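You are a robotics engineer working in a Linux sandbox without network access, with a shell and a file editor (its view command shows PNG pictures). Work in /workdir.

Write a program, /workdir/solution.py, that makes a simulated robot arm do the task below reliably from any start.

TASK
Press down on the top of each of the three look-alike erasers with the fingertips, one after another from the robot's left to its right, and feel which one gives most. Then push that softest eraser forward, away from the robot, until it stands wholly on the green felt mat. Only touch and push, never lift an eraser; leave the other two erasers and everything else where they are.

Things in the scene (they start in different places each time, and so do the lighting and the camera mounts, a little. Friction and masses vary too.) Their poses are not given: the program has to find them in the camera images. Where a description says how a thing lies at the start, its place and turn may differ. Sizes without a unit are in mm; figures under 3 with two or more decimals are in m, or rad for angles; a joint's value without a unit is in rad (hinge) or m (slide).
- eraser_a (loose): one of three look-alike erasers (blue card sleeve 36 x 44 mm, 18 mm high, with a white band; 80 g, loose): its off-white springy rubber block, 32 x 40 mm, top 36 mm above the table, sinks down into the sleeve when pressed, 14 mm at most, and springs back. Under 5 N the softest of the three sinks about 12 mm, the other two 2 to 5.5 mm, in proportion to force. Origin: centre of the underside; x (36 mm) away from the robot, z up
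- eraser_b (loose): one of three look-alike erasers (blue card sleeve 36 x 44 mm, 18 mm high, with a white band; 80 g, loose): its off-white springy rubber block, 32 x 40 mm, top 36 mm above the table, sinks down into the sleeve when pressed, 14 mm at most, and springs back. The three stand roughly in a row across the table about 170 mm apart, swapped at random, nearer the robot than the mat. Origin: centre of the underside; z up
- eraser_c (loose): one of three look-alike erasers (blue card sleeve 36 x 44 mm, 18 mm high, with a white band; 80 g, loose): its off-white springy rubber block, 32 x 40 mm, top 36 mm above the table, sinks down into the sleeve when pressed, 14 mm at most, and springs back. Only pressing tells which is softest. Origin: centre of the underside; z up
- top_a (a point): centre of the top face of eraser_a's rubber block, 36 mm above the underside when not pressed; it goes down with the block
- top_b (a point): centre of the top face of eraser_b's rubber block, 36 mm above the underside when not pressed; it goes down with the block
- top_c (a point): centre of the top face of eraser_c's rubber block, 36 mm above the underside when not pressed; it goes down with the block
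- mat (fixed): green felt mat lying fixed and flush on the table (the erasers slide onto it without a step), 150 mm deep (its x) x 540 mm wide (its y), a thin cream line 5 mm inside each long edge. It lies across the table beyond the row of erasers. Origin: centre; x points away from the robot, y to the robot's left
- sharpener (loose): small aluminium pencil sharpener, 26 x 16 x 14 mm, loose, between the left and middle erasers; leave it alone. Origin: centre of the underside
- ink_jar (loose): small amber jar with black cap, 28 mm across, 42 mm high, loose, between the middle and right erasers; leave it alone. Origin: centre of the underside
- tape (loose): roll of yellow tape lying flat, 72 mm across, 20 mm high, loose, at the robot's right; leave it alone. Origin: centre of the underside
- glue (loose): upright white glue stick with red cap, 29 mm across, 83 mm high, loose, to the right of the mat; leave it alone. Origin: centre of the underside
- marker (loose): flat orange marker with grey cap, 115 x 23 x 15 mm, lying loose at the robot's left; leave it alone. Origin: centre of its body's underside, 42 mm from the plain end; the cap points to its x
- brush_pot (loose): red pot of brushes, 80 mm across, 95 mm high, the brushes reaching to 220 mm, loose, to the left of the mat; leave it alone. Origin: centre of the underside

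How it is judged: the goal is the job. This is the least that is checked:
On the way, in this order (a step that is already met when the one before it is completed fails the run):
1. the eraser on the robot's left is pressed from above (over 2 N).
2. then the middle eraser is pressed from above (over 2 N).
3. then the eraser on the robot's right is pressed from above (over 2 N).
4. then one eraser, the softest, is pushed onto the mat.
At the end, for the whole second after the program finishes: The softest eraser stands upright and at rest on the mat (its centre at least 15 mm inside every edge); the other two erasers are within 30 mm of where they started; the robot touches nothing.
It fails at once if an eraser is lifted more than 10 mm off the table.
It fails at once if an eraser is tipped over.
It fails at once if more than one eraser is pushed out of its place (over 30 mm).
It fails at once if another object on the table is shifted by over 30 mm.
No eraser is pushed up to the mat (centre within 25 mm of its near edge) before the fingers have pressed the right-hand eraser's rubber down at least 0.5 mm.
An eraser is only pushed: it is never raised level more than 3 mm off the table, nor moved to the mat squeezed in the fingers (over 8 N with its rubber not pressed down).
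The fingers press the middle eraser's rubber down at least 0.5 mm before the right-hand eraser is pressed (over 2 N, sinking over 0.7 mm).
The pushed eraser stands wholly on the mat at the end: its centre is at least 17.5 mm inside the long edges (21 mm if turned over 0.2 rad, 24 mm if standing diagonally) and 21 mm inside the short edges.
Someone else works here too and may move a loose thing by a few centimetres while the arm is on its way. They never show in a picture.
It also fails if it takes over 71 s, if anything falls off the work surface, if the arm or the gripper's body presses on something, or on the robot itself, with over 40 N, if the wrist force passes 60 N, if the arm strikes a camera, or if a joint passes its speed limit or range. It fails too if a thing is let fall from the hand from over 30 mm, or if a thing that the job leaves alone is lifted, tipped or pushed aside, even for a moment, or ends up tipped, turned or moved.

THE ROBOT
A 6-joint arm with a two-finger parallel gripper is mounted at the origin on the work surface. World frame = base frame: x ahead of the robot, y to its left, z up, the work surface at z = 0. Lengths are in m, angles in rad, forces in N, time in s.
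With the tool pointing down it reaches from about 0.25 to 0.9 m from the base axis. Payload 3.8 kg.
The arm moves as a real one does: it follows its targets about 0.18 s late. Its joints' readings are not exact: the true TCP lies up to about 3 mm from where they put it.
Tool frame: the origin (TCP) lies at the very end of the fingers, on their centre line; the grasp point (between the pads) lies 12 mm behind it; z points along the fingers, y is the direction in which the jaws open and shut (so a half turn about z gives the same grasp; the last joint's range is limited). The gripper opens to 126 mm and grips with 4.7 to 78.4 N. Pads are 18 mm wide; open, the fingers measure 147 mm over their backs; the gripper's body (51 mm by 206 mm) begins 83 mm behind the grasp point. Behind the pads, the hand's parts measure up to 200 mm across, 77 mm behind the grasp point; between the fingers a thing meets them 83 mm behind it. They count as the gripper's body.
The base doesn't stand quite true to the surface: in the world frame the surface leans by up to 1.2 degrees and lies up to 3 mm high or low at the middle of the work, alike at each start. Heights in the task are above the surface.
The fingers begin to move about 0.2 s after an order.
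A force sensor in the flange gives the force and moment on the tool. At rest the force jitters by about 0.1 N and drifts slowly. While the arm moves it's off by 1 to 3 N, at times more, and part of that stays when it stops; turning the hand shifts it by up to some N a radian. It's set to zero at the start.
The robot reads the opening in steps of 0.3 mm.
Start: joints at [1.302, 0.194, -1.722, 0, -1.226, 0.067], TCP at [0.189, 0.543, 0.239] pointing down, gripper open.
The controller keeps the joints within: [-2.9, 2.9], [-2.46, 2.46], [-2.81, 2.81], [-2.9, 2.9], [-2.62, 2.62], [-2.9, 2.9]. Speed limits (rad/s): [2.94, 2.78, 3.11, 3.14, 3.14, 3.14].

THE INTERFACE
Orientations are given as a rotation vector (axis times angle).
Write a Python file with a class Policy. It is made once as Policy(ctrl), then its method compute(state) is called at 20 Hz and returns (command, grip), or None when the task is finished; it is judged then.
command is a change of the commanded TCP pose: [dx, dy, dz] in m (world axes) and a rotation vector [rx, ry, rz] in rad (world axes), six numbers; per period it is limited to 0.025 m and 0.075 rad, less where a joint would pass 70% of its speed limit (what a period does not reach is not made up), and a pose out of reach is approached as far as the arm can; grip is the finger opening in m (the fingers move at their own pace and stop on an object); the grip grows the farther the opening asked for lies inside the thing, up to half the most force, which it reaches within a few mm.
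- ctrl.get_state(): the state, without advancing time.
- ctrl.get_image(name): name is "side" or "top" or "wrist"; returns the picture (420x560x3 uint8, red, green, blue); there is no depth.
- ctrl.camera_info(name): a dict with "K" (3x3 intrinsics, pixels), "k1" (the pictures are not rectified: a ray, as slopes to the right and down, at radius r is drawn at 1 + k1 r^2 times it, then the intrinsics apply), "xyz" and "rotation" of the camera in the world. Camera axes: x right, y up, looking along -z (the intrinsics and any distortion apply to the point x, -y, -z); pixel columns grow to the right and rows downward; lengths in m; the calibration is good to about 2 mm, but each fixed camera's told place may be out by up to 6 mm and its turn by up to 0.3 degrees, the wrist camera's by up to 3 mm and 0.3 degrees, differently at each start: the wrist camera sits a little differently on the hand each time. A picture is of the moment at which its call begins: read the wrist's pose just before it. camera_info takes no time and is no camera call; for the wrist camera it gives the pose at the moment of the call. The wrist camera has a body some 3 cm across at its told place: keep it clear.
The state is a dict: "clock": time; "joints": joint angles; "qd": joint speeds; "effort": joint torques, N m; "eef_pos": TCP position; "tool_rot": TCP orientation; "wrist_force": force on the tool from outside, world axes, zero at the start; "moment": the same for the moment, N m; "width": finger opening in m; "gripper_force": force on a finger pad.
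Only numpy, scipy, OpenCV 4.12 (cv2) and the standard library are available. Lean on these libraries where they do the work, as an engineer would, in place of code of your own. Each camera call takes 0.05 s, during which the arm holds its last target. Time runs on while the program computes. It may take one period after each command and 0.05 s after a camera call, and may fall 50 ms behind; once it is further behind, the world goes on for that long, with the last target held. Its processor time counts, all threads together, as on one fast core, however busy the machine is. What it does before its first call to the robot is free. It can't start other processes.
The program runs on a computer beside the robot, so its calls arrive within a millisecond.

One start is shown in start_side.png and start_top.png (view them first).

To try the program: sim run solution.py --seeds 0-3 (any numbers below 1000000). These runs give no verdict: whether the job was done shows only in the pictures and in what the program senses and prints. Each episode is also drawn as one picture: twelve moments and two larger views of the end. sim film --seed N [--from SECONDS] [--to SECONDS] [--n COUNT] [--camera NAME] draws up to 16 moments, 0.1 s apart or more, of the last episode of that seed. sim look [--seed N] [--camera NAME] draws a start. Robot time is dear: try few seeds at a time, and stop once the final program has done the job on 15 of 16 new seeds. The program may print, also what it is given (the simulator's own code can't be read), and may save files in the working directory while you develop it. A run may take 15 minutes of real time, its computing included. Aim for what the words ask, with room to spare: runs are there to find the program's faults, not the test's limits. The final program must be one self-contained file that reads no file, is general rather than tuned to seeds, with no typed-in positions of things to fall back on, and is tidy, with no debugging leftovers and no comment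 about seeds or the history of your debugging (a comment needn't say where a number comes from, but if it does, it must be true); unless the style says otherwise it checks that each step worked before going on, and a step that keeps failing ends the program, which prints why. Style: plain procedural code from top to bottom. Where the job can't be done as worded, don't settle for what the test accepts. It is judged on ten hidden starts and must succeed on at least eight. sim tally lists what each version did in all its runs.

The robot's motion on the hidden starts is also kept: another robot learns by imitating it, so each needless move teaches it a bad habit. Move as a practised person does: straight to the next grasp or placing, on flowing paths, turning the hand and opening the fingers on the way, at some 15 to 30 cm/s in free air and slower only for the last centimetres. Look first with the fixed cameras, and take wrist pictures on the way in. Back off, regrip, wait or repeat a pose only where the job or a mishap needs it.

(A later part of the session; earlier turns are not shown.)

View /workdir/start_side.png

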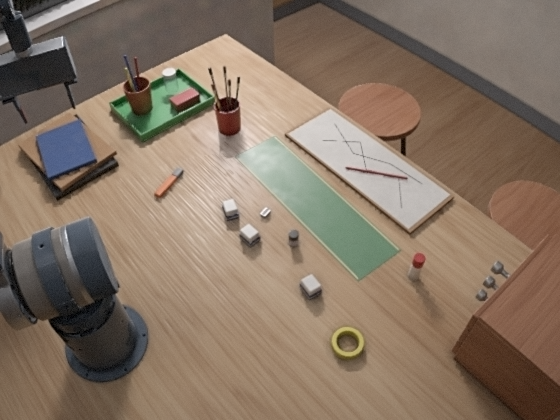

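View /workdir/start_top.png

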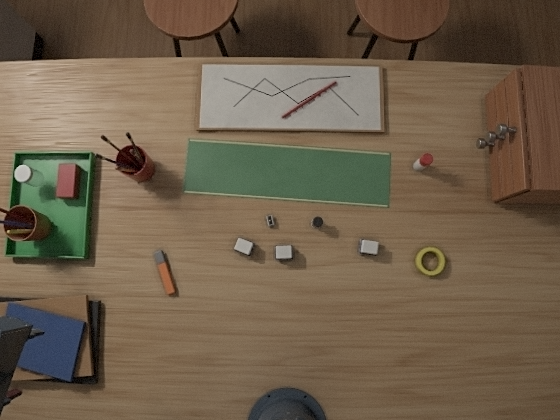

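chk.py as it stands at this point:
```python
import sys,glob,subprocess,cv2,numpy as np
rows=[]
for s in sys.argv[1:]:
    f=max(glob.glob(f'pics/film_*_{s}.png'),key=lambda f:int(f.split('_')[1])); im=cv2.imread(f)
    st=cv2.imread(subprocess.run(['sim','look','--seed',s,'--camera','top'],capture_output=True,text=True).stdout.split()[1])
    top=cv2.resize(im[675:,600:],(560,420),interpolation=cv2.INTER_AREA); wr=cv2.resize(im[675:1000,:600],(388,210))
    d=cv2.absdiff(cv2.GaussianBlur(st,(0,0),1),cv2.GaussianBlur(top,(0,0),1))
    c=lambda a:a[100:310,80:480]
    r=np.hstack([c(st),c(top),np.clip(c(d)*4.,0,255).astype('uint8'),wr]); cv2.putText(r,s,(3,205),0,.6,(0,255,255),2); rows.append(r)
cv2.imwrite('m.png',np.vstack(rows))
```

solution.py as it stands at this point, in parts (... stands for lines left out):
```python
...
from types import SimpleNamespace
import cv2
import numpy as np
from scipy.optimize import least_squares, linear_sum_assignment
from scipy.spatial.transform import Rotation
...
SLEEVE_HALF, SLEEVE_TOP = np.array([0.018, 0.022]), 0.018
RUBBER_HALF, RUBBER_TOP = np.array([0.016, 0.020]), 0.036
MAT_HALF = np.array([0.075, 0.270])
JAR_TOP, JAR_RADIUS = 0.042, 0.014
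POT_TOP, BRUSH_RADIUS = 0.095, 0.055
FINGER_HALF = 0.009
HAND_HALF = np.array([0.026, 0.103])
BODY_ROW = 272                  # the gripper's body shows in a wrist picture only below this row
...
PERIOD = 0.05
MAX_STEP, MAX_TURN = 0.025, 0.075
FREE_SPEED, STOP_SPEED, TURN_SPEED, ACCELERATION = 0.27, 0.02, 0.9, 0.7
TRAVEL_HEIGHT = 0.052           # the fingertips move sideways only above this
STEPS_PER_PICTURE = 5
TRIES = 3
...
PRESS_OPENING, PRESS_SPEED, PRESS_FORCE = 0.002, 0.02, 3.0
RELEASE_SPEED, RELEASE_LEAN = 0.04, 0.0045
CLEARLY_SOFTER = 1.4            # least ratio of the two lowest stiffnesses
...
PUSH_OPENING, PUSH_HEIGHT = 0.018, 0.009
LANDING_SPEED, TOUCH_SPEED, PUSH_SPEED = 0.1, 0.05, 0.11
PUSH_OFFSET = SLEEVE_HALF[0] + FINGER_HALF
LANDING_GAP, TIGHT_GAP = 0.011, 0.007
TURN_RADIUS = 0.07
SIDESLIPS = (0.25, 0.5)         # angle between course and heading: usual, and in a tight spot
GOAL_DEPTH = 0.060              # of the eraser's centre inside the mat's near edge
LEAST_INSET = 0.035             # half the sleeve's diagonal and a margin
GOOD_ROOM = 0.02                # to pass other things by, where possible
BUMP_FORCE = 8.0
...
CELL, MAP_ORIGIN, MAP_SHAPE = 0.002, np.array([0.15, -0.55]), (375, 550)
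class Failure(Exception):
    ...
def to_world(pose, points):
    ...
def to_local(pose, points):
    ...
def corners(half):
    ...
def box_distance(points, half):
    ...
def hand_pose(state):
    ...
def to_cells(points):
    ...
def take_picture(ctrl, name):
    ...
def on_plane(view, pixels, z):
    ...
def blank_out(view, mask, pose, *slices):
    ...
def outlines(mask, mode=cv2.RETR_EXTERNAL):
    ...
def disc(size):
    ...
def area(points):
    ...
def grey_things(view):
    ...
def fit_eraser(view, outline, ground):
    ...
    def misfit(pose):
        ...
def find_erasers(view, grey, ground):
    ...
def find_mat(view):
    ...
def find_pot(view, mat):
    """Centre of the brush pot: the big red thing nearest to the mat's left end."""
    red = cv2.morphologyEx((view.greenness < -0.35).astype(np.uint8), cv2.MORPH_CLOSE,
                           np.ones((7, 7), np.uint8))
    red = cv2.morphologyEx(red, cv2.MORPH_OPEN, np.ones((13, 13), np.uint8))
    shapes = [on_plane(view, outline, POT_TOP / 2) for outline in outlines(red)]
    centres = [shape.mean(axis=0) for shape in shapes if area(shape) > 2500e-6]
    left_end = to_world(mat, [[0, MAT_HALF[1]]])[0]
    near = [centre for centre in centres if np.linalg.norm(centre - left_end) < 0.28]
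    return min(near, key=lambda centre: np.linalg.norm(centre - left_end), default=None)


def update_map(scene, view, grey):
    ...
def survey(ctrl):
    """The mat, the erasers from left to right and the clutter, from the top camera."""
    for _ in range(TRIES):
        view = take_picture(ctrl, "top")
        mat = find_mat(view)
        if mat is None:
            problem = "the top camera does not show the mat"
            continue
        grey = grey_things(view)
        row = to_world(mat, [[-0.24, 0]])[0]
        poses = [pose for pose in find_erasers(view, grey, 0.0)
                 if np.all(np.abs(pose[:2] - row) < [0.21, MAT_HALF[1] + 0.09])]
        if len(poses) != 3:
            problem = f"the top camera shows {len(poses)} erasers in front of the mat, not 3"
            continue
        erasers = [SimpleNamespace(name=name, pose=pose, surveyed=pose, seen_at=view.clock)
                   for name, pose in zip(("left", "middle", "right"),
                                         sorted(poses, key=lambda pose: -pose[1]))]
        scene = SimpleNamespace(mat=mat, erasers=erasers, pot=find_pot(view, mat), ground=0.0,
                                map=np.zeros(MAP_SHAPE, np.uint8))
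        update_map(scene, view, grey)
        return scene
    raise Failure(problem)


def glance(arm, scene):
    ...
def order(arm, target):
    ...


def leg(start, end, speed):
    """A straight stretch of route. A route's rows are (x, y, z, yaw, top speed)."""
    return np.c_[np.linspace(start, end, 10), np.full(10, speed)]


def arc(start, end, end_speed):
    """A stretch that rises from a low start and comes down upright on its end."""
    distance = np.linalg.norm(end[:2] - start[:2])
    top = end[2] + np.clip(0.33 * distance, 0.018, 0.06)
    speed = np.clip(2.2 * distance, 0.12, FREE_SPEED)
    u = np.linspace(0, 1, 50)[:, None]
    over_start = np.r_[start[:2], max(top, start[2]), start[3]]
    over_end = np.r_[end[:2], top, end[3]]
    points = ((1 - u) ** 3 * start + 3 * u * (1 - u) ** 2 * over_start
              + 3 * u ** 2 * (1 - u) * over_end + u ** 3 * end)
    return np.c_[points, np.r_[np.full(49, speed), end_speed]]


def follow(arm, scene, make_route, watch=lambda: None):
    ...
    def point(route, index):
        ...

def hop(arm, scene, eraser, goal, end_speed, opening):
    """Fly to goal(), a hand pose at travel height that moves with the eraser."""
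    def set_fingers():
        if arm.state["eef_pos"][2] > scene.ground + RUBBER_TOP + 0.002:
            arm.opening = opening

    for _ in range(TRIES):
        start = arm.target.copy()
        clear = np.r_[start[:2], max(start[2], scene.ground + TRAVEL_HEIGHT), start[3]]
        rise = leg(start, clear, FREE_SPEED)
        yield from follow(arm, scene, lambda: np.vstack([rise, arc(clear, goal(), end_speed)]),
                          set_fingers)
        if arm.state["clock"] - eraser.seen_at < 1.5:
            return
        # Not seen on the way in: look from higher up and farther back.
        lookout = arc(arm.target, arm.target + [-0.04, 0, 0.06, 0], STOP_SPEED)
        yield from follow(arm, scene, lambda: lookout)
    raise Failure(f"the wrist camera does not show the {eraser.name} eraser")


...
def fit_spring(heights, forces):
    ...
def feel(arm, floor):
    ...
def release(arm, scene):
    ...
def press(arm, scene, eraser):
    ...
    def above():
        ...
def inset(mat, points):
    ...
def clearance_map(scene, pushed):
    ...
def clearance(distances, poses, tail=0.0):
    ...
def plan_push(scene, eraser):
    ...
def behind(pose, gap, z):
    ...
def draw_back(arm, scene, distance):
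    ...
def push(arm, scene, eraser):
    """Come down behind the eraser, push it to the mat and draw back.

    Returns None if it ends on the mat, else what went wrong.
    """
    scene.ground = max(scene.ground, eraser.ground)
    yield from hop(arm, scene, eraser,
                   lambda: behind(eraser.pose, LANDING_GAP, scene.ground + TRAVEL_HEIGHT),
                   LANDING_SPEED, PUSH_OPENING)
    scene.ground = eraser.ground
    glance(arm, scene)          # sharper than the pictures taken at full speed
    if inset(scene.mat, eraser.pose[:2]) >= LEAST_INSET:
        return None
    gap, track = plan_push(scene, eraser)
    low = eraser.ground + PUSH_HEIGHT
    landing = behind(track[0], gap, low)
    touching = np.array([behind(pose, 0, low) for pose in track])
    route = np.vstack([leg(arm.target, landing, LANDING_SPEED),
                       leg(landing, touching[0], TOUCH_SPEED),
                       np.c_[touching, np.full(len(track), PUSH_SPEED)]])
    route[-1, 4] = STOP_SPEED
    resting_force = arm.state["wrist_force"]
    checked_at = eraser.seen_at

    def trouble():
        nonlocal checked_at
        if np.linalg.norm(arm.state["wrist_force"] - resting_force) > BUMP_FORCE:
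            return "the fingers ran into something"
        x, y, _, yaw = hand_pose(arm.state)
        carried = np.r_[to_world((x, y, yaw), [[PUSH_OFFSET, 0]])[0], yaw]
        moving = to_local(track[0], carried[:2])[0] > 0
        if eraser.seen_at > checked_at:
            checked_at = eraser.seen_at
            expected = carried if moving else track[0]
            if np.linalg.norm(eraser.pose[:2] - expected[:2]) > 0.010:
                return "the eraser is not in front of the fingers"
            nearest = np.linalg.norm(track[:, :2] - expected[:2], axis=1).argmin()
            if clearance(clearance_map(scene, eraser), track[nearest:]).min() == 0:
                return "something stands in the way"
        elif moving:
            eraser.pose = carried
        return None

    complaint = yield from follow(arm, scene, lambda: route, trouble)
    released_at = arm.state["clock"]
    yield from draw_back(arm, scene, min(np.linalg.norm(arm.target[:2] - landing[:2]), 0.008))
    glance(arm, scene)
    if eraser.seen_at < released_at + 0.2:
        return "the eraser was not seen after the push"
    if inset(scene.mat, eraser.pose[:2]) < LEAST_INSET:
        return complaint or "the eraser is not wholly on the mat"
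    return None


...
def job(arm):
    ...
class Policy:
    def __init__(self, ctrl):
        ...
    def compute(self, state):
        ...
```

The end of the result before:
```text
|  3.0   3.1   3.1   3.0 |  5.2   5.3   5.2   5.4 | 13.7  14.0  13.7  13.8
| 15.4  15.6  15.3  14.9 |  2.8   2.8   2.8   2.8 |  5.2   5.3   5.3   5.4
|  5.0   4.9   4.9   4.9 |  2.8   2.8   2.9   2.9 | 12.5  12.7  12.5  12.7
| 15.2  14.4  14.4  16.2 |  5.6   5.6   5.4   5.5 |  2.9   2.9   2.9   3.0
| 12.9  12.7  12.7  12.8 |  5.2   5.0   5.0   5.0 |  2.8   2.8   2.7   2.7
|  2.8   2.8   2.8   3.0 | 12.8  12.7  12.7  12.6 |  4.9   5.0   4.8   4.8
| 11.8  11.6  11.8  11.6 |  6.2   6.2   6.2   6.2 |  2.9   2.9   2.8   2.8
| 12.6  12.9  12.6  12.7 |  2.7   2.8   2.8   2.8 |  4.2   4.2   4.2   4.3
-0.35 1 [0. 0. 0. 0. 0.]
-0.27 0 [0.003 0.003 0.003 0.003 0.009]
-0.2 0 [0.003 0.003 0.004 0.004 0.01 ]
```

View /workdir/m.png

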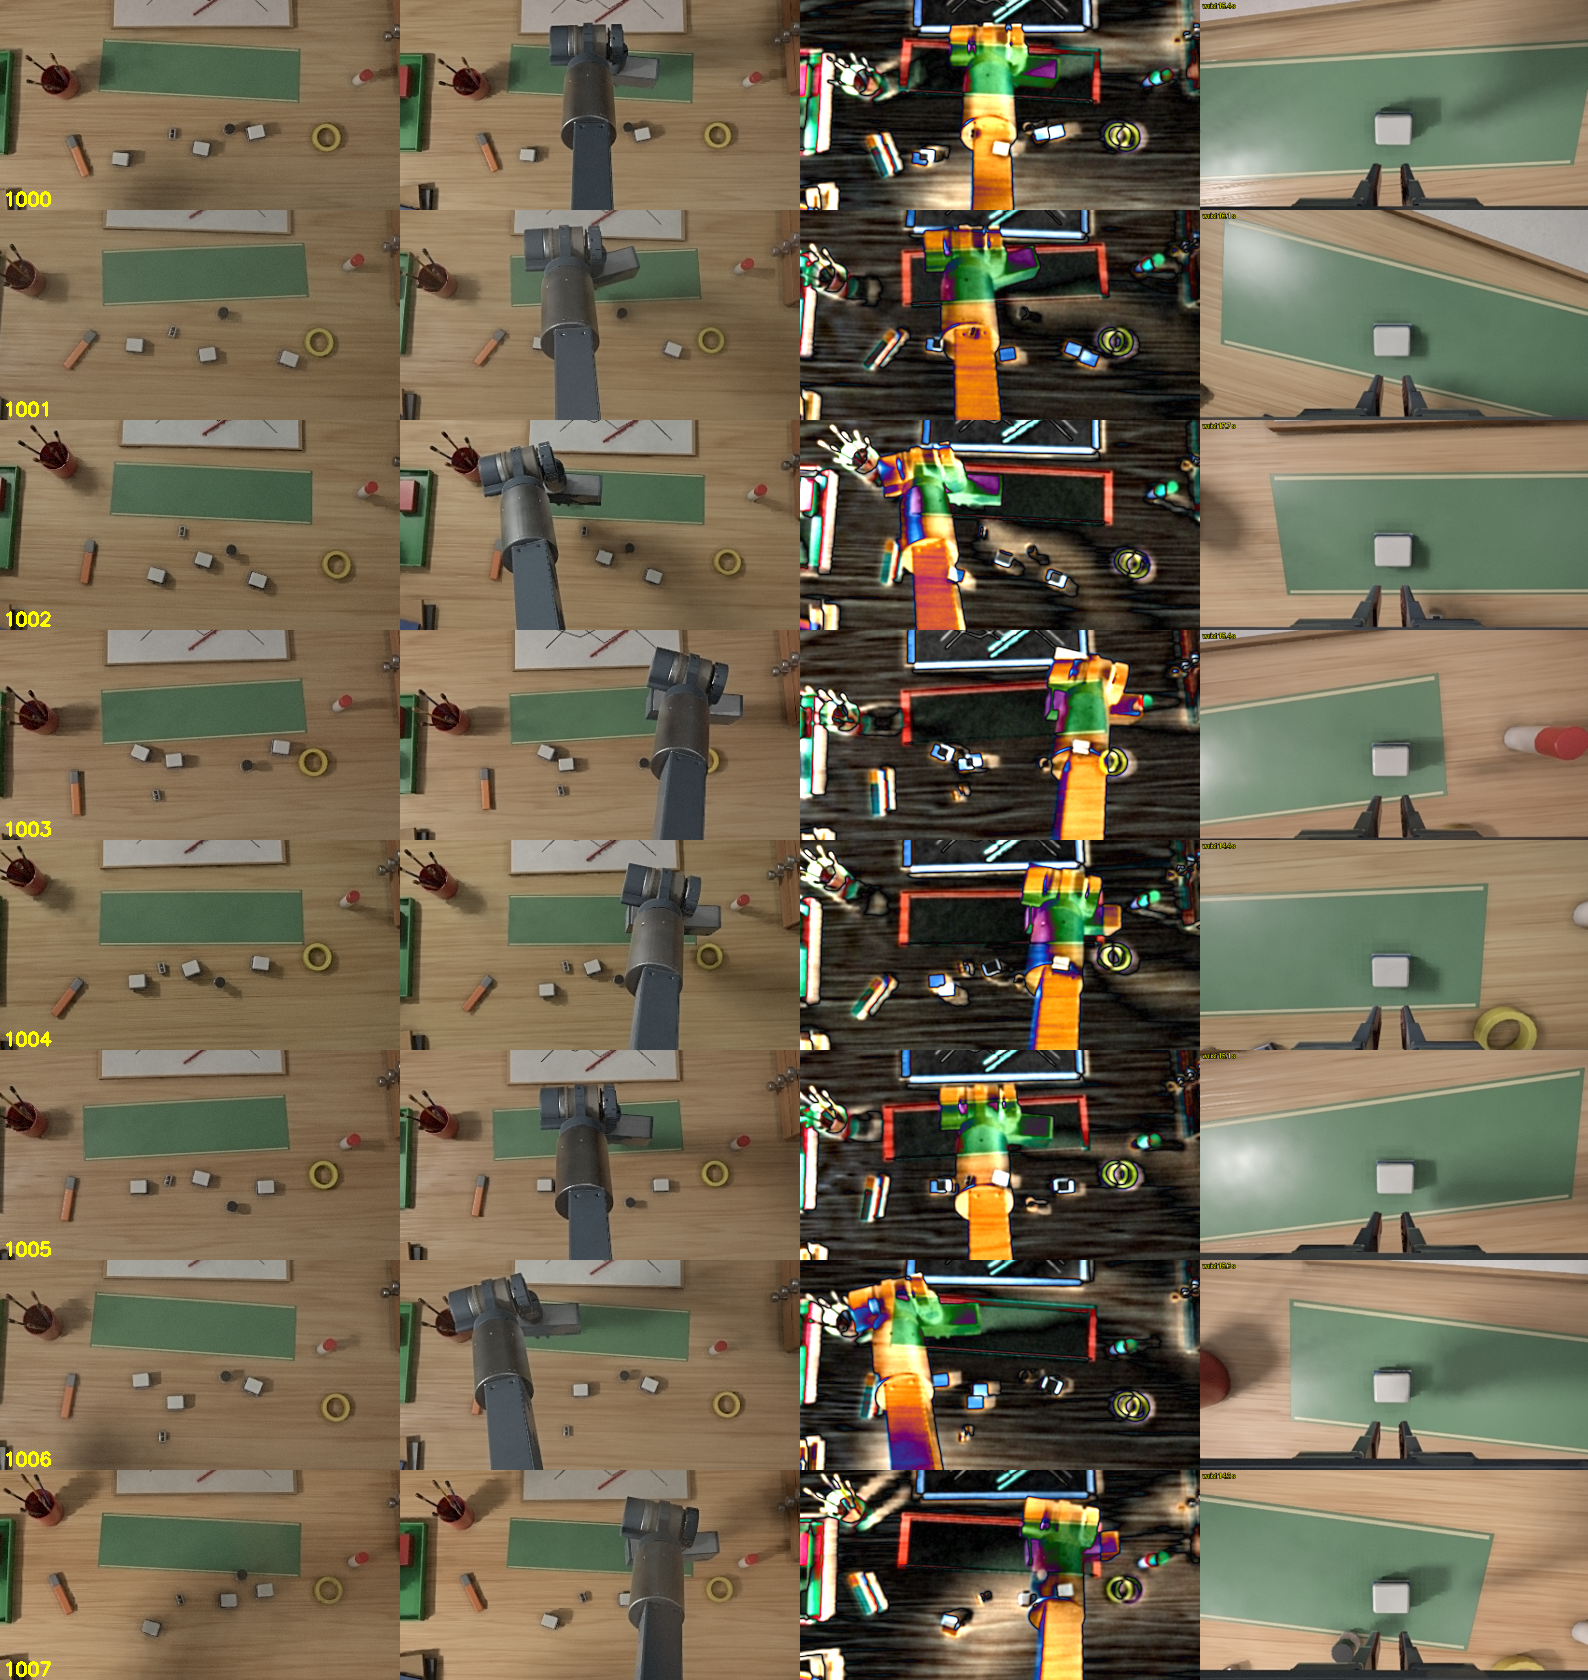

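```bash
cd /workdir; sim film --seed 1007 --n 2 --camera side; sim film --seed 1007 --n 2 --camera top; sim film --seed 1007 --from 9.5 --to 13 --n 16 --camera wrist; python3 -c "
import cv2,glob,os
for f in sorted(glob.glob('pics/*'),key=os.path.getmtime)[-3:]: print(f,cv2.imread(f).shape)"; sim tally
```

```text
picture: /workdir/pics/part_0_1007.png
picture: /workdir/pics/part_1_1007.png
picture: /workdir/pics/part_2_1007.png
pics/part_0_1007.png (450, 1200, 3)
pics/part_1_1007.png (450, 1200, 3)
pics/part_2_1007.png (900, 1200, 3)
version 1, probe0.py: 2 runs, on seeds 0-1; peak wrist force 0 N, highest fall 0 mm, largest shift of a thing to be left alone 0 mm
version 2, probe1.py: 1 runs, on seeds 3; peak wrist force 9 N, highest fall 0 mm, largest shift of a thing to be left alone 0 mm
version 3, dev.py: 3 runs, on seeds 0-2; peak wrist force 10 N, highest fall 0 mm, largest shift of a thing to be left alone 0 mm
version 4, exp.py: 1 runs, on seeds 0; peak wrist force 10 N, highest fall 0 mm, largest shift of a thing to be left alone 0 mm
version 5, dev2.py: 1 runs, on seeds 36; peak wrist force 9 N, highest fall 0 mm, largest shift of a thing to be left alone 0 mm
version 6, dev0.py: 3 runs, on seeds 11,24,29; peak wrist force 10 N, highest fall 0 mm, largest shift of a thing to be left alone 0 mm
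version 7, devf.py: 1 runs, on seeds 5; peak wrist force 10 N, highest fall 0 mm, largest shift of a thing to be left alone 0 mm
version 8, solution.py as it stands: 8 runs, on seeds 1000-1007; peak wrist force 11 N, highest fall 0 mm, largest shift of a thing to be left alone 0 mm
```

```bash
cd /workdir; python3 - <<'E'
s=open('solution.py').read()
assert s.count('view.greenness < -0.35')==1
open('solution.py','w').write(s.replace('view.greenness < -0.35','view.greenness < -0.25'))
E
sim run solution.py --seeds 2000-2007 | grep -v drawn
```

```text
seed 2000: ran (15.8 s)
  peaks (forces smoothed over 0.04 s; joint_speed as a share of its limit): {'wrist_N': 10.81, 'joint_speed': 0.21}; upsets: ['eraser_a was moved 18 mm at 1.9 s']
  printed:
    left eraser: gives 13.5 mm under 5 N
    middle eraser: gives 2.5 mm under 5 N
    right eraser: gives 4.9 mm under 5 N
    the left eraser is the softest and stands with its centre 62 mm inside the mat
seed 2001: ran (15.8 s)
  peaks (forces smoothed over 0.04 s; joint_speed as a share of its limit): {'wrist_N': 9.29, 'joint_speed': 0.22}
  printed:
    left eraser: gives 13.0 mm under 5 N
    middle eraser: gives 5.1 mm under 5 N
    right eraser: gives 2.9 mm under 5 N
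    the left eraser is the softest and stands with its centre 57 mm inside the mat
seed 2002: ran (15.35 s)
  peaks (forces smoothed over 0.04 s; joint_speed as a share of its limit): {'wrist_N': 10.74, 'joint_speed': 0.2}
  printed:
    left eraser: gives 2.6 mm under 5 N
    middle eraser: gives 4.9 mm under 5 N
    right eraser: gives 13.3 mm under 5 N
    the right eraser is the softest and stands with its centre 62 mm inside the mat
seed 2003: ran (16.15 s)
  peaks (forces smoothed over 0.04 s; joint_speed as a share of its limit): {'wrist_N': 9.98, 'joint_speed': 0.21}
  printed:
    left eraser: gives 17.5 mm under 5 N
    middle eraser: gives 5.7 mm under 5 N
    right eraser: gives 3.1 mm under 5 N
    the left eraser is the softest and stands with its centre 64 mm inside the mat
seed 2004: ran (15.5 s)
  peaks (forces smoothed over 0.04 s; joint_speed as a share of its limit): {'wrist_N': 10.34, 'joint_speed': 0.19}; upsets: ['eraser_a was moved 35 mm at 4.6 s']
  printed:
    left eraser: gives 5.0 mm under 5 N
    middle eraser: gives 14.4 mm under 5 N
    right eraser: gives 2.8 mm under 5 N
    the middle eraser is the softest and stands with its centre 63 mm inside the mat
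seed 2005: ran (15.7 s)
  peaks (forces smoothed over 0.04 s; joint_speed as a share of its limit): {'wrist_N': 9.33, 'joint_speed': 0.2}; upsets: ['eraser_a was moved 27 mm at 4.8 s']
  printed:
    left eraser: gives 5.7 mm under 5 N
    middle eraser: gives 13.1 mm under 5 N
    right eraser: gives 3.0 mm under 5 N
    the middle eraser is the softest and stands with its centre 62 mm inside the mat
seed 2006: ran (15.55 s)
  peaks (forces smoothed over 0.04 s; joint_speed as a share of its limit): {'wrist_N': 10.4, 'joint_speed': 0.37}; upsets: ['eraser_a was moved 24 mm at 1.4 s']
  printed:
    left eraser: gives 3.1 mm under 5 N
    middle eraser: gives 14.5 mm under 5 N
    right eraser: gives 5.3 mm under 5 N
    the middle eraser is the softest and stands with its centre 59 mm inside the mat
seed 2007: ran (18.1 s)
  peaks (forces smoothed over 0.04 s; joint_speed as a share of its limit): {'wrist_N': 10.12, 'joint_speed': 0.25}; upsets: ['eraser_a was moved 34 mm at 1.4 s']
  printed:
    left eraser: gives 2.7 mm under 5 N
    middle eraser: gives 13.6 mm under 5 N
    right eraser: gives 5.6 mm under 5 N
    the middle eraser is the softest and stands with its centre 62 mm inside the mat
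8 run
```

```bash
cd /workdir; sim film --seed 2007 --from 9.5 --to 17 --n 16 --camera wrist; ls pics/film_*_2007.png
```

```text
picture: /workdir/pics/part_3_2007.png
pics/film_28_2007.png
```

View /workdir/pics/part_3_2007.png

View /workdir/pics/film_28_2007.png

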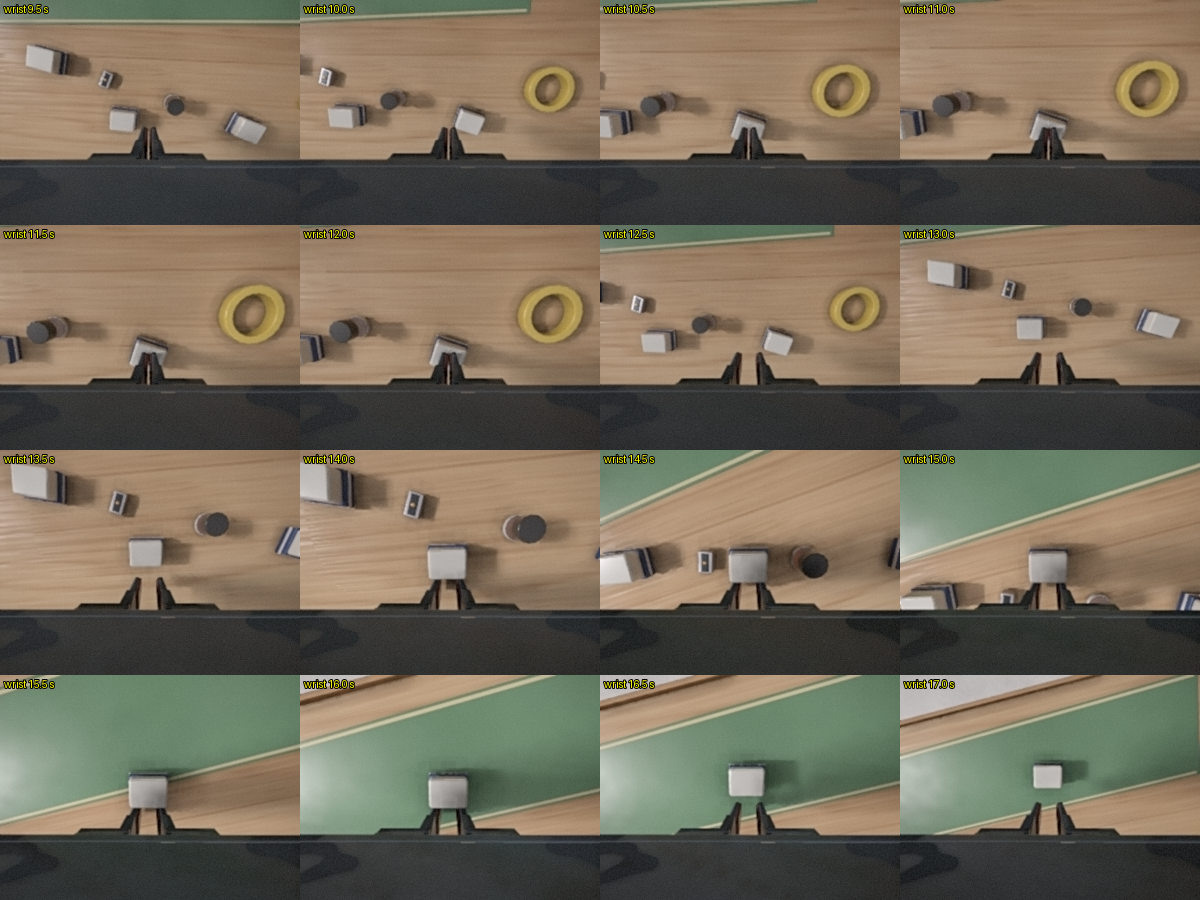

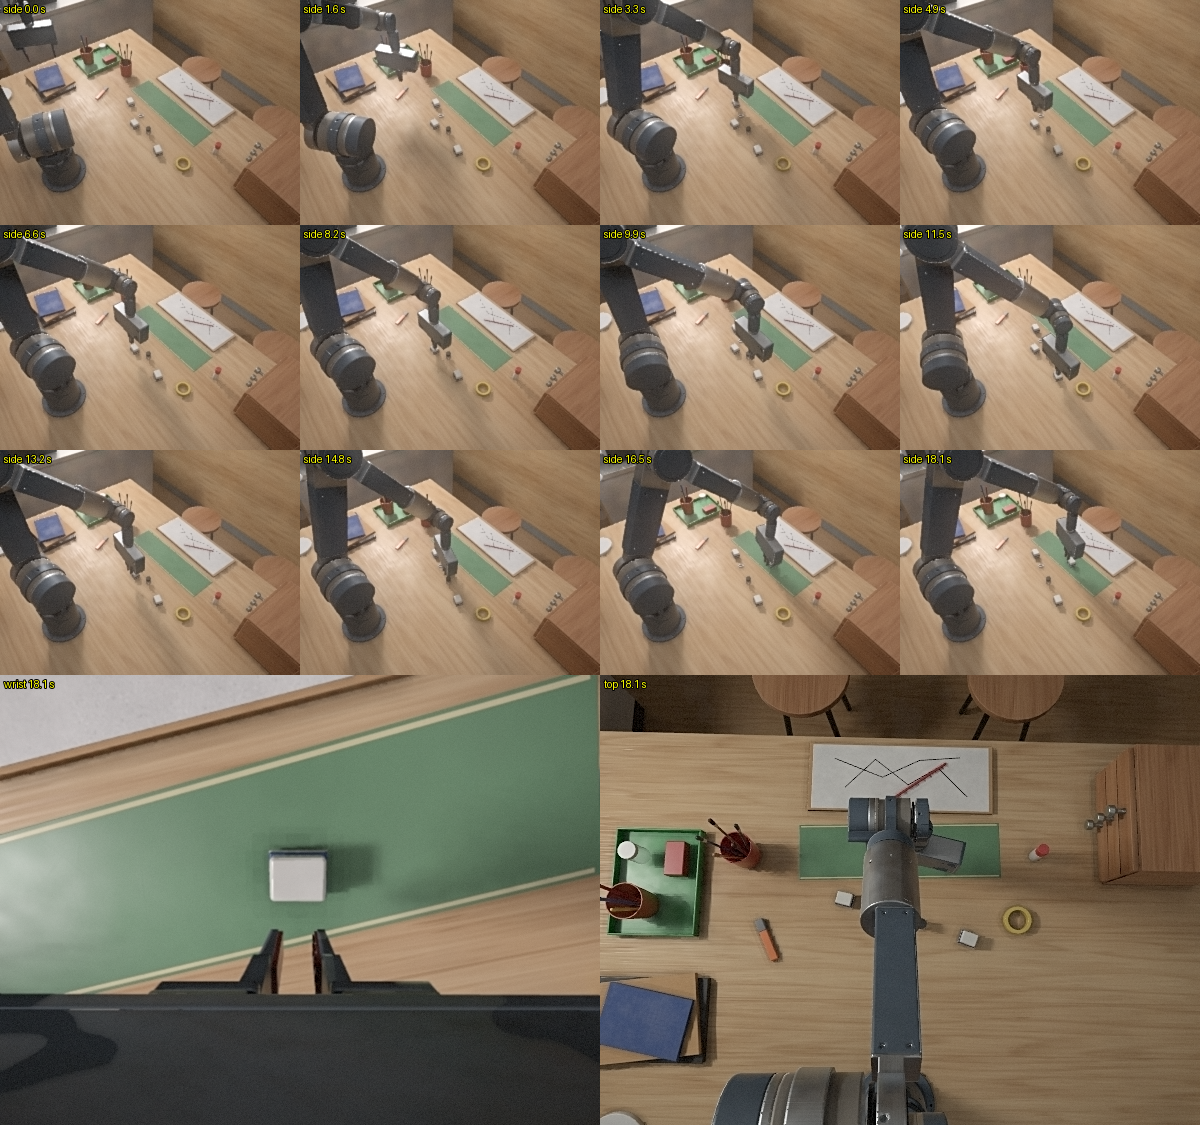

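```bash
cd /workdir; sim film --seed 2007 --from 4.6 --to 7.6 --n 16 --camera wrist
```

View /workdir/pics/part_4_2007.png

```text
picture: /workdir/pics/part_4_2007.png
```

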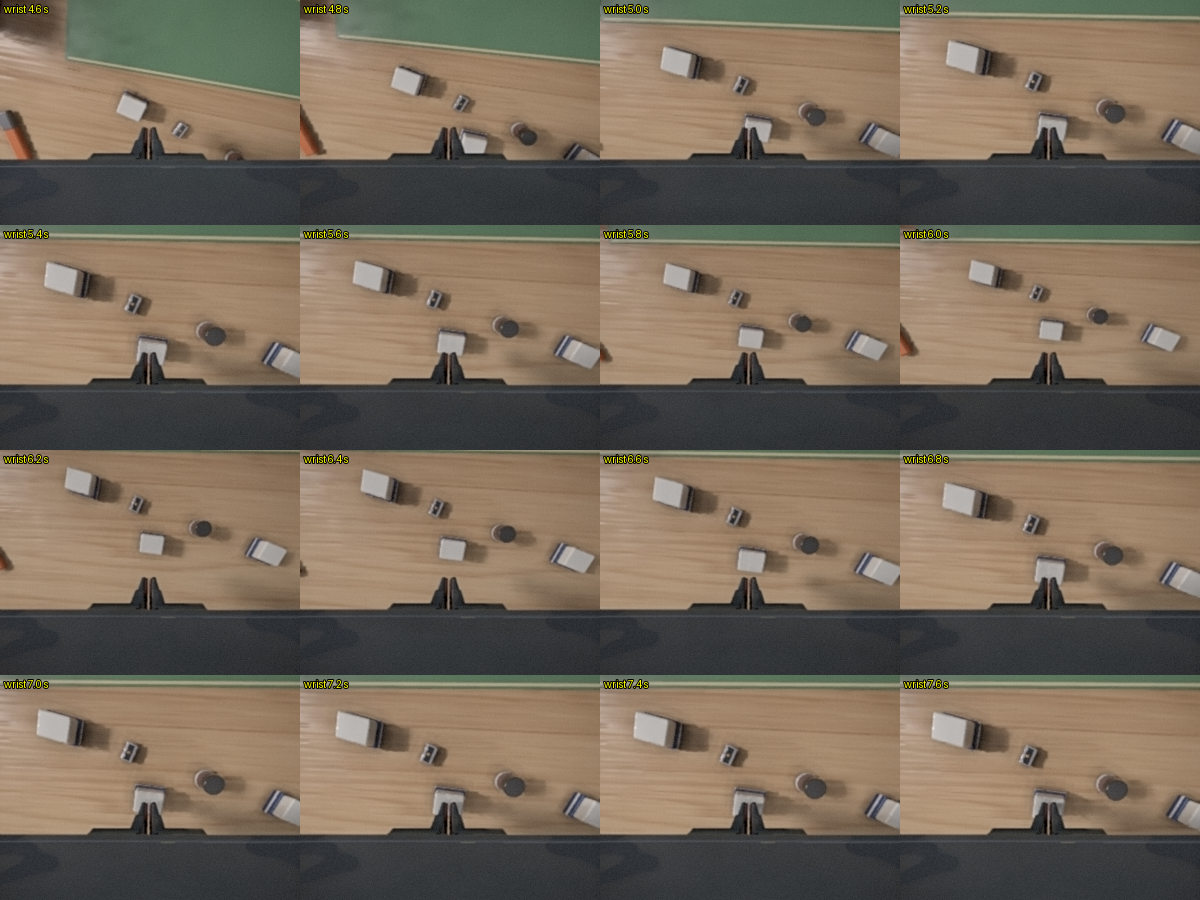

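```bash
cd /workdir; python3 - <<'E'
s=open('solution.py').read()
def rep(a,b):
    global s
    assert s.count(a)==1,(s.count(a),a); s=s.replace(a,b)
def between(a,b,new):
    global s
    i=s.index(a); j=s.index(b,i); s=s[:i]+new+s[j:]
rep('''def arc(start, end, end_speed):
    """A stretch that rises from a low start and comes down upright on its end."""''','''def arc(start, end, end_speed, swing=0.0):
    """A stretch that rises from a low start and comes down on its end, from swing behind it."""''')
rep("over_end = np.r_[end[:2], top, end[3]]","over_end = np.r_[end[0] - swing, end[1], top, end[3]]")
between("    for _ in range(TRIES):\n        start = arm.target.copy()\n        clear","    raise Failure(f\"the wrist camera does not",'''    def make_route():
        # The hand hides what lies behind the fingers, so it curves in from the near side.
        end = goal()
        near_side = eraser.pose[0] - np.clip(0.7 * (start[0] - eraser.pose[0]), 0, 0.055)
        return np.vstack([leg(start, clear, FREE_SPEED),
                          arc(clear, end, end_speed, max(end[0] - near_side, 0))])

    for _ in range(TRIES):
        start = arm.target.copy()
        clear = np.r_[start[:2], max(start[2], scene.ground + TRAVEL_HEIGHT), start[3]]
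        yield from follow(arm, scene, make_route, set_fingers)
        glance(arm, scene)      # sharper than the pictures taken at full speed
        if arm.state["clock"] - eraser.seen_at > 1.5:
            # Not seen on the way in: look from higher up and farther back.
            lookout = arc(arm.target, arm.target + [-0.04, 0, 0.06, 0], STOP_SPEED)
            yield from follow(arm, scene, lambda: lookout)
        elif np.linalg.norm(goal()[:2] - arm.target[:2]) < 0.009:
            return
''')
rep('''f"the wrist camera does not show the {eraser.name} eraser"''','''f"the wrist camera does not show the {eraser.name} eraser at the fingers"''')
rep("    glance(arm, scene)          # sharper than the pictures taken at full speed\n    if inset","    if inset")
open('solution.py','w').write(s)
E
awk 'length>100{print FNR": "length}' solution.py; cat solution.py devtail.py > dev.py; sim run dev.py --seeds 2007; python3 an.py 8 | cut -c1-700
```

View /workdir/m.png

```text
seed 2007: ran (16.7 s)
  peaks (forces smoothed over 0.04 s; joint_speed as a share of its limit): {'wrist_N': 10.07, 'joint_speed': 0.25}; upsets: ['eraser_a was moved 34 mm at 1.4 s']
  printed:
    left eraser: gives 2.7 mm under 5 N
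    middle eraser: gives 12.4 mm under 5 N
    right eraser: gives 5.4 mm under 5 N
    the middle eraser is the softest and stands with its centre 62 mm inside the mat
    log 8 end 15.35
seed 2007 drawn, picture: /workdir/pics/film_29_2007.png
1 run
run 8 max dt 0.1 n late 0
  spring xy [521.4 143. ] top 38.5 k 1.83 depth 5.0 n 25
  spring xy [424.9  22.9] top 38.2 k 0.40 depth 11.3 n 33
  spring xy [ 419.2 -184.5] top 41.1 k 0.92 depth 7.2 n 26
  e 0 1.1:(503,169,-0.19) 1.4:(523,142,-0.22) 1.8:(521,142,-0.21) 2.0:(520,142,-0.21) 2.4:(519,142,-0.22) 2.5:(518,142,-0.22) 4.6:(517,141,-0.23) 4.9:(517,140,-0.23) 5.2:(516,140,-0.21)
  e 1 4.9:(424,22,-0.08) 5.2:(424,22,-0.08) 7.5:(424,22,-0.06) 7.8:(424,21,-0.08) 8.2:(424,21,-0.05) 11.2:(425,19,-0.03) 11.5:(426,21,-0.06) 11.7:(426,22,-0.08) 11.9:(426,22,-0.07) 12.2:(426,22,-0.08) 12.6:(425,22,-0.07) 12.8:(446,16,-0.23) 13.2:(476,2,-0.33) 13.4:(508,-8,-0.27) 13.8:(539,-15,-0.23) 14.1:(572,-22,-0.22) 14.3:(604,-29,-0.21) 14.8:(638,-36,-0.21) 15.1:(638,-36,-0.22) 15.3:(638,-36,-0.22)
  e 2 5.2:(421,-186,-0.33) 7.8:(420,-186,-0.34) 8.2:(420,-185,-0.32) 8.4:(418,-185,-0.33) 8.7:(417,-184,-0.35) 10.2:(418,-184,-0.31) 10.6:(417,-184,-0.32) 10.9:(418,-184,-0.33) 11.2:(419,-184,-0.34) 11.5:(420,-183,-0.34) 11.7:(420,-183,-0.34) 11.9:(420,-185,-0.36)
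  plan [0.426, 0.022, -0.076] [0.64, -0.036, -0.212]
  rel 11.5:z93(28,30,-0.02) 11.7:z70(34,6,-0.04) 11.9:z55(35,2,-0.01) 12.2:z25(37,0,-0.01) 12.6:z10(35,-0,0.01) 12.8:z12(26,-2,-0.00) 13.2:z12(26,-2,0.01) 13.4:z12(26,-2,0.00) 13.8:z12(26,-2,0.00) 14.1:z12(26,-2,0.00) 14.3:z12(26,-2,0.00) 14.8:z12(26,-2,-0.00) 15.1:z28(35,0,-0.01) 15.3:z67(34,0,-0.00)
```

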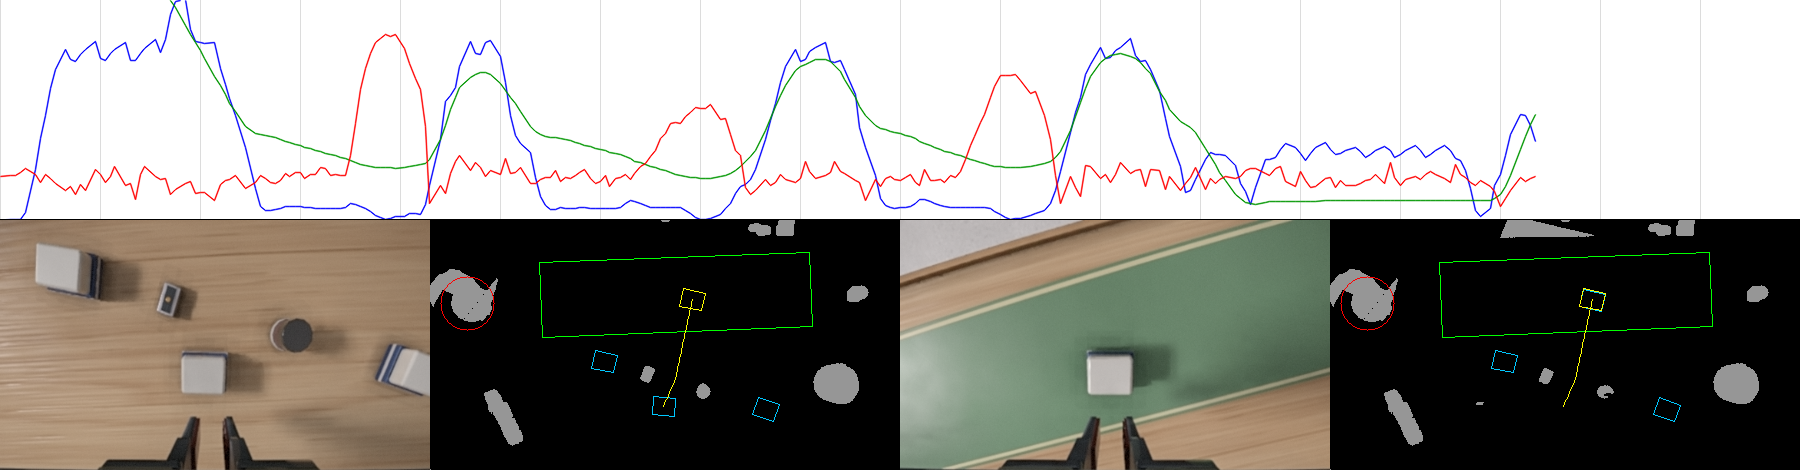

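```bash
cd /workdir; sim run solution.py --seeds 3000-3007 | grep -v drawn | grep -v printed: ; sim tally | tail -1
```

```text
seed 3000: ran (15.55 s)
  peaks (forces smoothed over 0.04 s; joint_speed as a share of its limit): {'wrist_N': 9.09, 'joint_speed': 0.22}; upsets: ['eraser_a was moved 17 mm at 1.3 s']
    left eraser: gives 3.0 mm under 5 N
    middle eraser: gives 4.8 mm under 5 N
    right eraser: gives 12.9 mm under 5 N
    the right eraser is the softest and stands with its centre 63 mm inside the mat
seed 3001: ran (15.35 s)
  peaks (forces smoothed over 0.04 s; joint_speed as a share of its limit): {'wrist_N': 10.58, 'joint_speed': 0.31}
    left eraser: gives 2.6 mm under 5 N
    middle eraser: gives 5.4 mm under 5 N
    right eraser: gives 15.1 mm under 5 N
    the right eraser is the softest and stands with its centre 60 mm inside the mat
seed 3002: ran (15.25 s)
  peaks (forces smoothed over 0.04 s; joint_speed as a share of its limit): {'wrist_N': 10.65, 'joint_speed': 0.23}
    left eraser: gives 5.4 mm under 5 N
    middle eraser: gives 11.9 mm under 5 N
    right eraser: gives 2.7 mm under 5 N
    the middle eraser is the softest and stands with its centre 61 mm inside the mat
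seed 3003: ran (15.65 s)
  peaks (forces smoothed over 0.04 s; joint_speed as a share of its limit): {'wrist_N': 8.82, 'joint_speed': 0.21}
    left eraser: gives 5.3 mm under 5 N
    middle eraser: gives 2.8 mm under 5 N
    right eraser: gives 11.8 mm under 5 N
    the right eraser is the softest and stands with its centre 60 mm inside the mat
seed 3004: ran (16.2 s)
  peaks (forces smoothed over 0.04 s; joint_speed as a share of its limit): {'wrist_N': 10.55, 'joint_speed': 0.29}
    left eraser: gives 11.3 mm under 5 N
    middle eraser: gives 2.9 mm under 5 N
    right eraser: gives 4.5 mm under 5 N
    the left eraser is the softest and stands with its centre 62 mm inside the mat
seed 3005: ran (16.1 s)
  peaks (forces smoothed over 0.04 s; joint_speed as a share of its limit): {'wrist_N': 9.28, 'joint_speed': 0.27}; upsets: ['eraser_a was moved 35 mm at 2.1 s']
    left eraser: gives 5.0 mm under 5 N
    middle eraser: gives 2.8 mm under 5 N
    right eraser: gives 11.6 mm under 5 N
    the right eraser is the softest and stands with its centre 62 mm inside the mat
seed 3006: ran (16.05 s)
  peaks (forces smoothed over 0.04 s; joint_speed as a share of its limit): {'wrist_N': 10.62, 'joint_speed': 0.27}; upsets: ['eraser_a was moved 27 mm at 2.0 s']
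    left eraser: gives 12.3 mm under 5 N
    middle eraser: gives 2.6 mm under 5 N
    right eraser: gives 5.3 mm under 5 N
    the left eraser is the softest and stands with its centre 63 mm inside the mat
seed 3007: ran (16.1 s)
  peaks (forces smoothed over 0.04 s; joint_speed as a share of its limit): {'wrist_N': 8.35, 'joint_speed': 0.24}; upsets: ['eraser_a was moved 22 mm at 4.9 s']
    left eraser: gives 5.2 mm under 5 N
    middle eraser: gives 11.8 mm under 5 N
    right eraser: gives 3.2 mm under 5 N
    the middle eraser is the softest and stands with its centre 66 mm inside the mat
8 run
version 11, solution.py as it stands: 8 runs, on seeds 3000-3007; peak wrist force 11 N, highest fall 0 mm, largest shift of a thing to be left alone 0 mm
```

```bash
cd /workdir; sim run solution.py --seeds 3008-3015 | grep -v drawn | grep -v printed: ; sim tally | tail -4; python3 - <<'E'
import glob,cv2,numpy as np
c=[]
for s in range(3000,3016):
    im=cv2.imread(glob.glob(f'pics/film_*_{s}.png')[0])
    r=np.hstack([cv2.resize(im[675:1000,:600],(360,195)),cv2.resize(im[770:1000,690:1110],(356,195))]); cv2.putText(r,str(s),(3,190),0,.6,(0,255,255),2); c.append(r)
cv2.imwrite('m.png',np.vstack([np.hstack(c[k:k+2]) for k in range(0,16,2)]))
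E
```

View /workdir/m.png

```text
seed 3008: ran (16.15 s)
  peaks (forces smoothed over 0.04 s; joint_speed as a share of its limit): {'wrist_N': 8.6, 'joint_speed': 0.27}; upsets: ['eraser_a was moved 26 mm at 5.2 s']
    left eraser: gives 5.5 mm under 5 N
    middle eraser: gives 12.6 mm under 5 N
    right eraser: gives 2.6 mm under 5 N
    the middle eraser is the softest and stands with its centre 62 mm inside the mat
seed 3009: ran (17.45 s)
  peaks (forces smoothed over 0.04 s; joint_speed as a share of its limit): {'wrist_N': 10.98, 'joint_speed': 0.29}; upsets: ['eraser_a was moved 21 mm at 1.7 s']
    left eraser: gives 13.0 mm under 5 N
    middle eraser: gives 2.8 mm under 5 N
    right eraser: gives 5.5 mm under 5 N
    the left eraser is the softest and stands with its centre 60 mm inside the mat
seed 3010: ran (14.95 s)
  peaks (forces smoothed over 0.04 s; joint_speed as a share of its limit): {'wrist_N': 9.53, 'joint_speed': 0.21}; upsets: ['eraser_a was moved 18 mm at 1.9 s']
    left eraser: gives 4.9 mm under 5 N
    middle eraser: gives 2.8 mm under 5 N
    right eraser: gives 12.8 mm under 5 N
    the right eraser is the softest and stands with its centre 63 mm inside the mat
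seed 3011: ran (15.2 s)
  peaks (forces smoothed over 0.04 s; joint_speed as a share of its limit): {'wrist_N': 9.29, 'joint_speed': 0.19}; upsets: ['eraser_a was moved 27 mm at 1.9 s']
    left eraser: gives 4.8 mm under 5 N
    middle eraser: gives 2.8 mm under 5 N
    right eraser: gives 12.2 mm under 5 N
    the right eraser is the softest and stands with its centre 64 mm inside the mat
seed 3012: ran (15.95 s)
  peaks (forces smoothed over 0.04 s; joint_speed as a share of its limit): {'wrist_N': 9.63, 'joint_speed': 0.23}
    left eraser: gives 4.9 mm under 5 N
    middle eraser: gives 12.6 mm under 5 N
    right eraser: gives 2.8 mm under 5 N
    the middle eraser is the softest and stands with its centre 63 mm inside the mat
seed 3013: ran (16.05 s)
  peaks (forces smoothed over 0.04 s; joint_speed as a share of its limit): {'wrist_N': 9.17, 'joint_speed': 0.24}
    left eraser: gives 5.8 mm under 5 N
    middle eraser: gives 13.2 mm under 5 N
    right eraser: gives 2.7 mm under 5 N
    the middle eraser is the softest and stands with its centre 61 mm inside the mat
seed 3014: ran (16.3 s)
  peaks (forces smoothed over 0.04 s; joint_speed as a share of its limit): {'wrist_N': 10.02, 'joint_speed': 0.24}; upsets: ['eraser_a was moved 22 mm at 1.8 s']
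    left eraser: gives 4.6 mm under 5 N
    middle eraser: gives 2.6 mm under 5 N
    right eraser: gives 12.1 mm under 5 N
    the right eraser is the softest and stands with its centre 60 mm inside the mat
seed 3015: ran (15.8 s)
  peaks (forces smoothed over 0.04 s; joint_speed as a share of its limit): {'wrist_N': 9.19, 'joint_speed': 0.23}; upsets: ['eraser_a was moved 17 mm at 1.8 s']
    left eraser: gives 12.1 mm under 5 N
    middle eraser: gives 2.7 mm under 5 N
    right eraser: gives 5.3 mm under 5 N
    the left eraser is the softest and stands with its centre 59 mm inside the mat
8 run
version 8, solution.py: 8 runs, on seeds 1000-1007; peak wrist force 11 N, highest fall 0 mm, largest shift of a thing to be left alone 0 mm
version 9, solution.py: 8 runs, on seeds 2000-2007; peak wrist force 11 N, highest fall 0 mm, largest shift of a thing to be left alone 0 mm
version 10, dev.py: 1 runs, on seeds 2007; peak wrist force 10 N, highest fall 0 mm, largest shift of a thing to be left alone 0 mm
version 11, solution.py as it stands: 16 runs, on seeds 3000-3015; peak wrist force 11 N, highest fall 0 mm, largest shift of a thing to be left alone 0 mm
```

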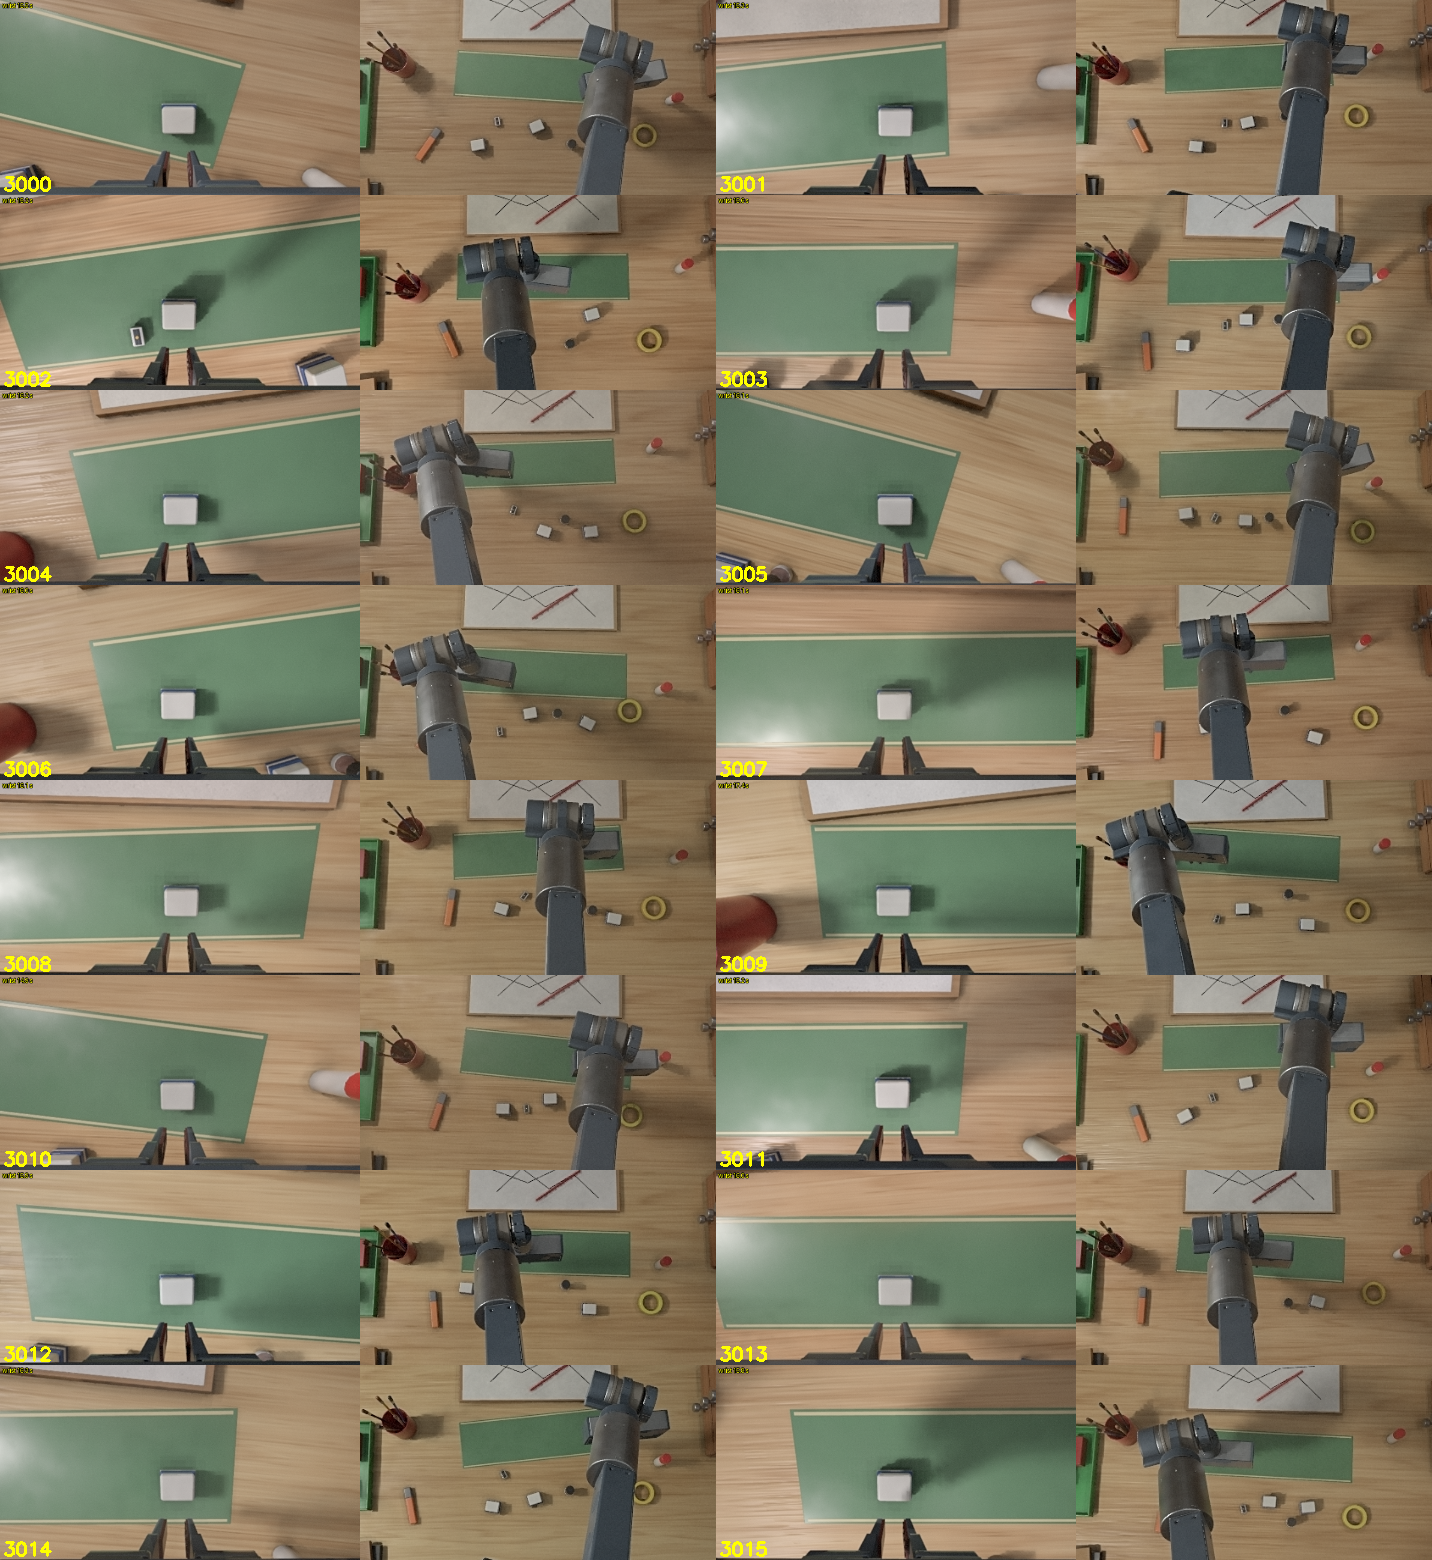

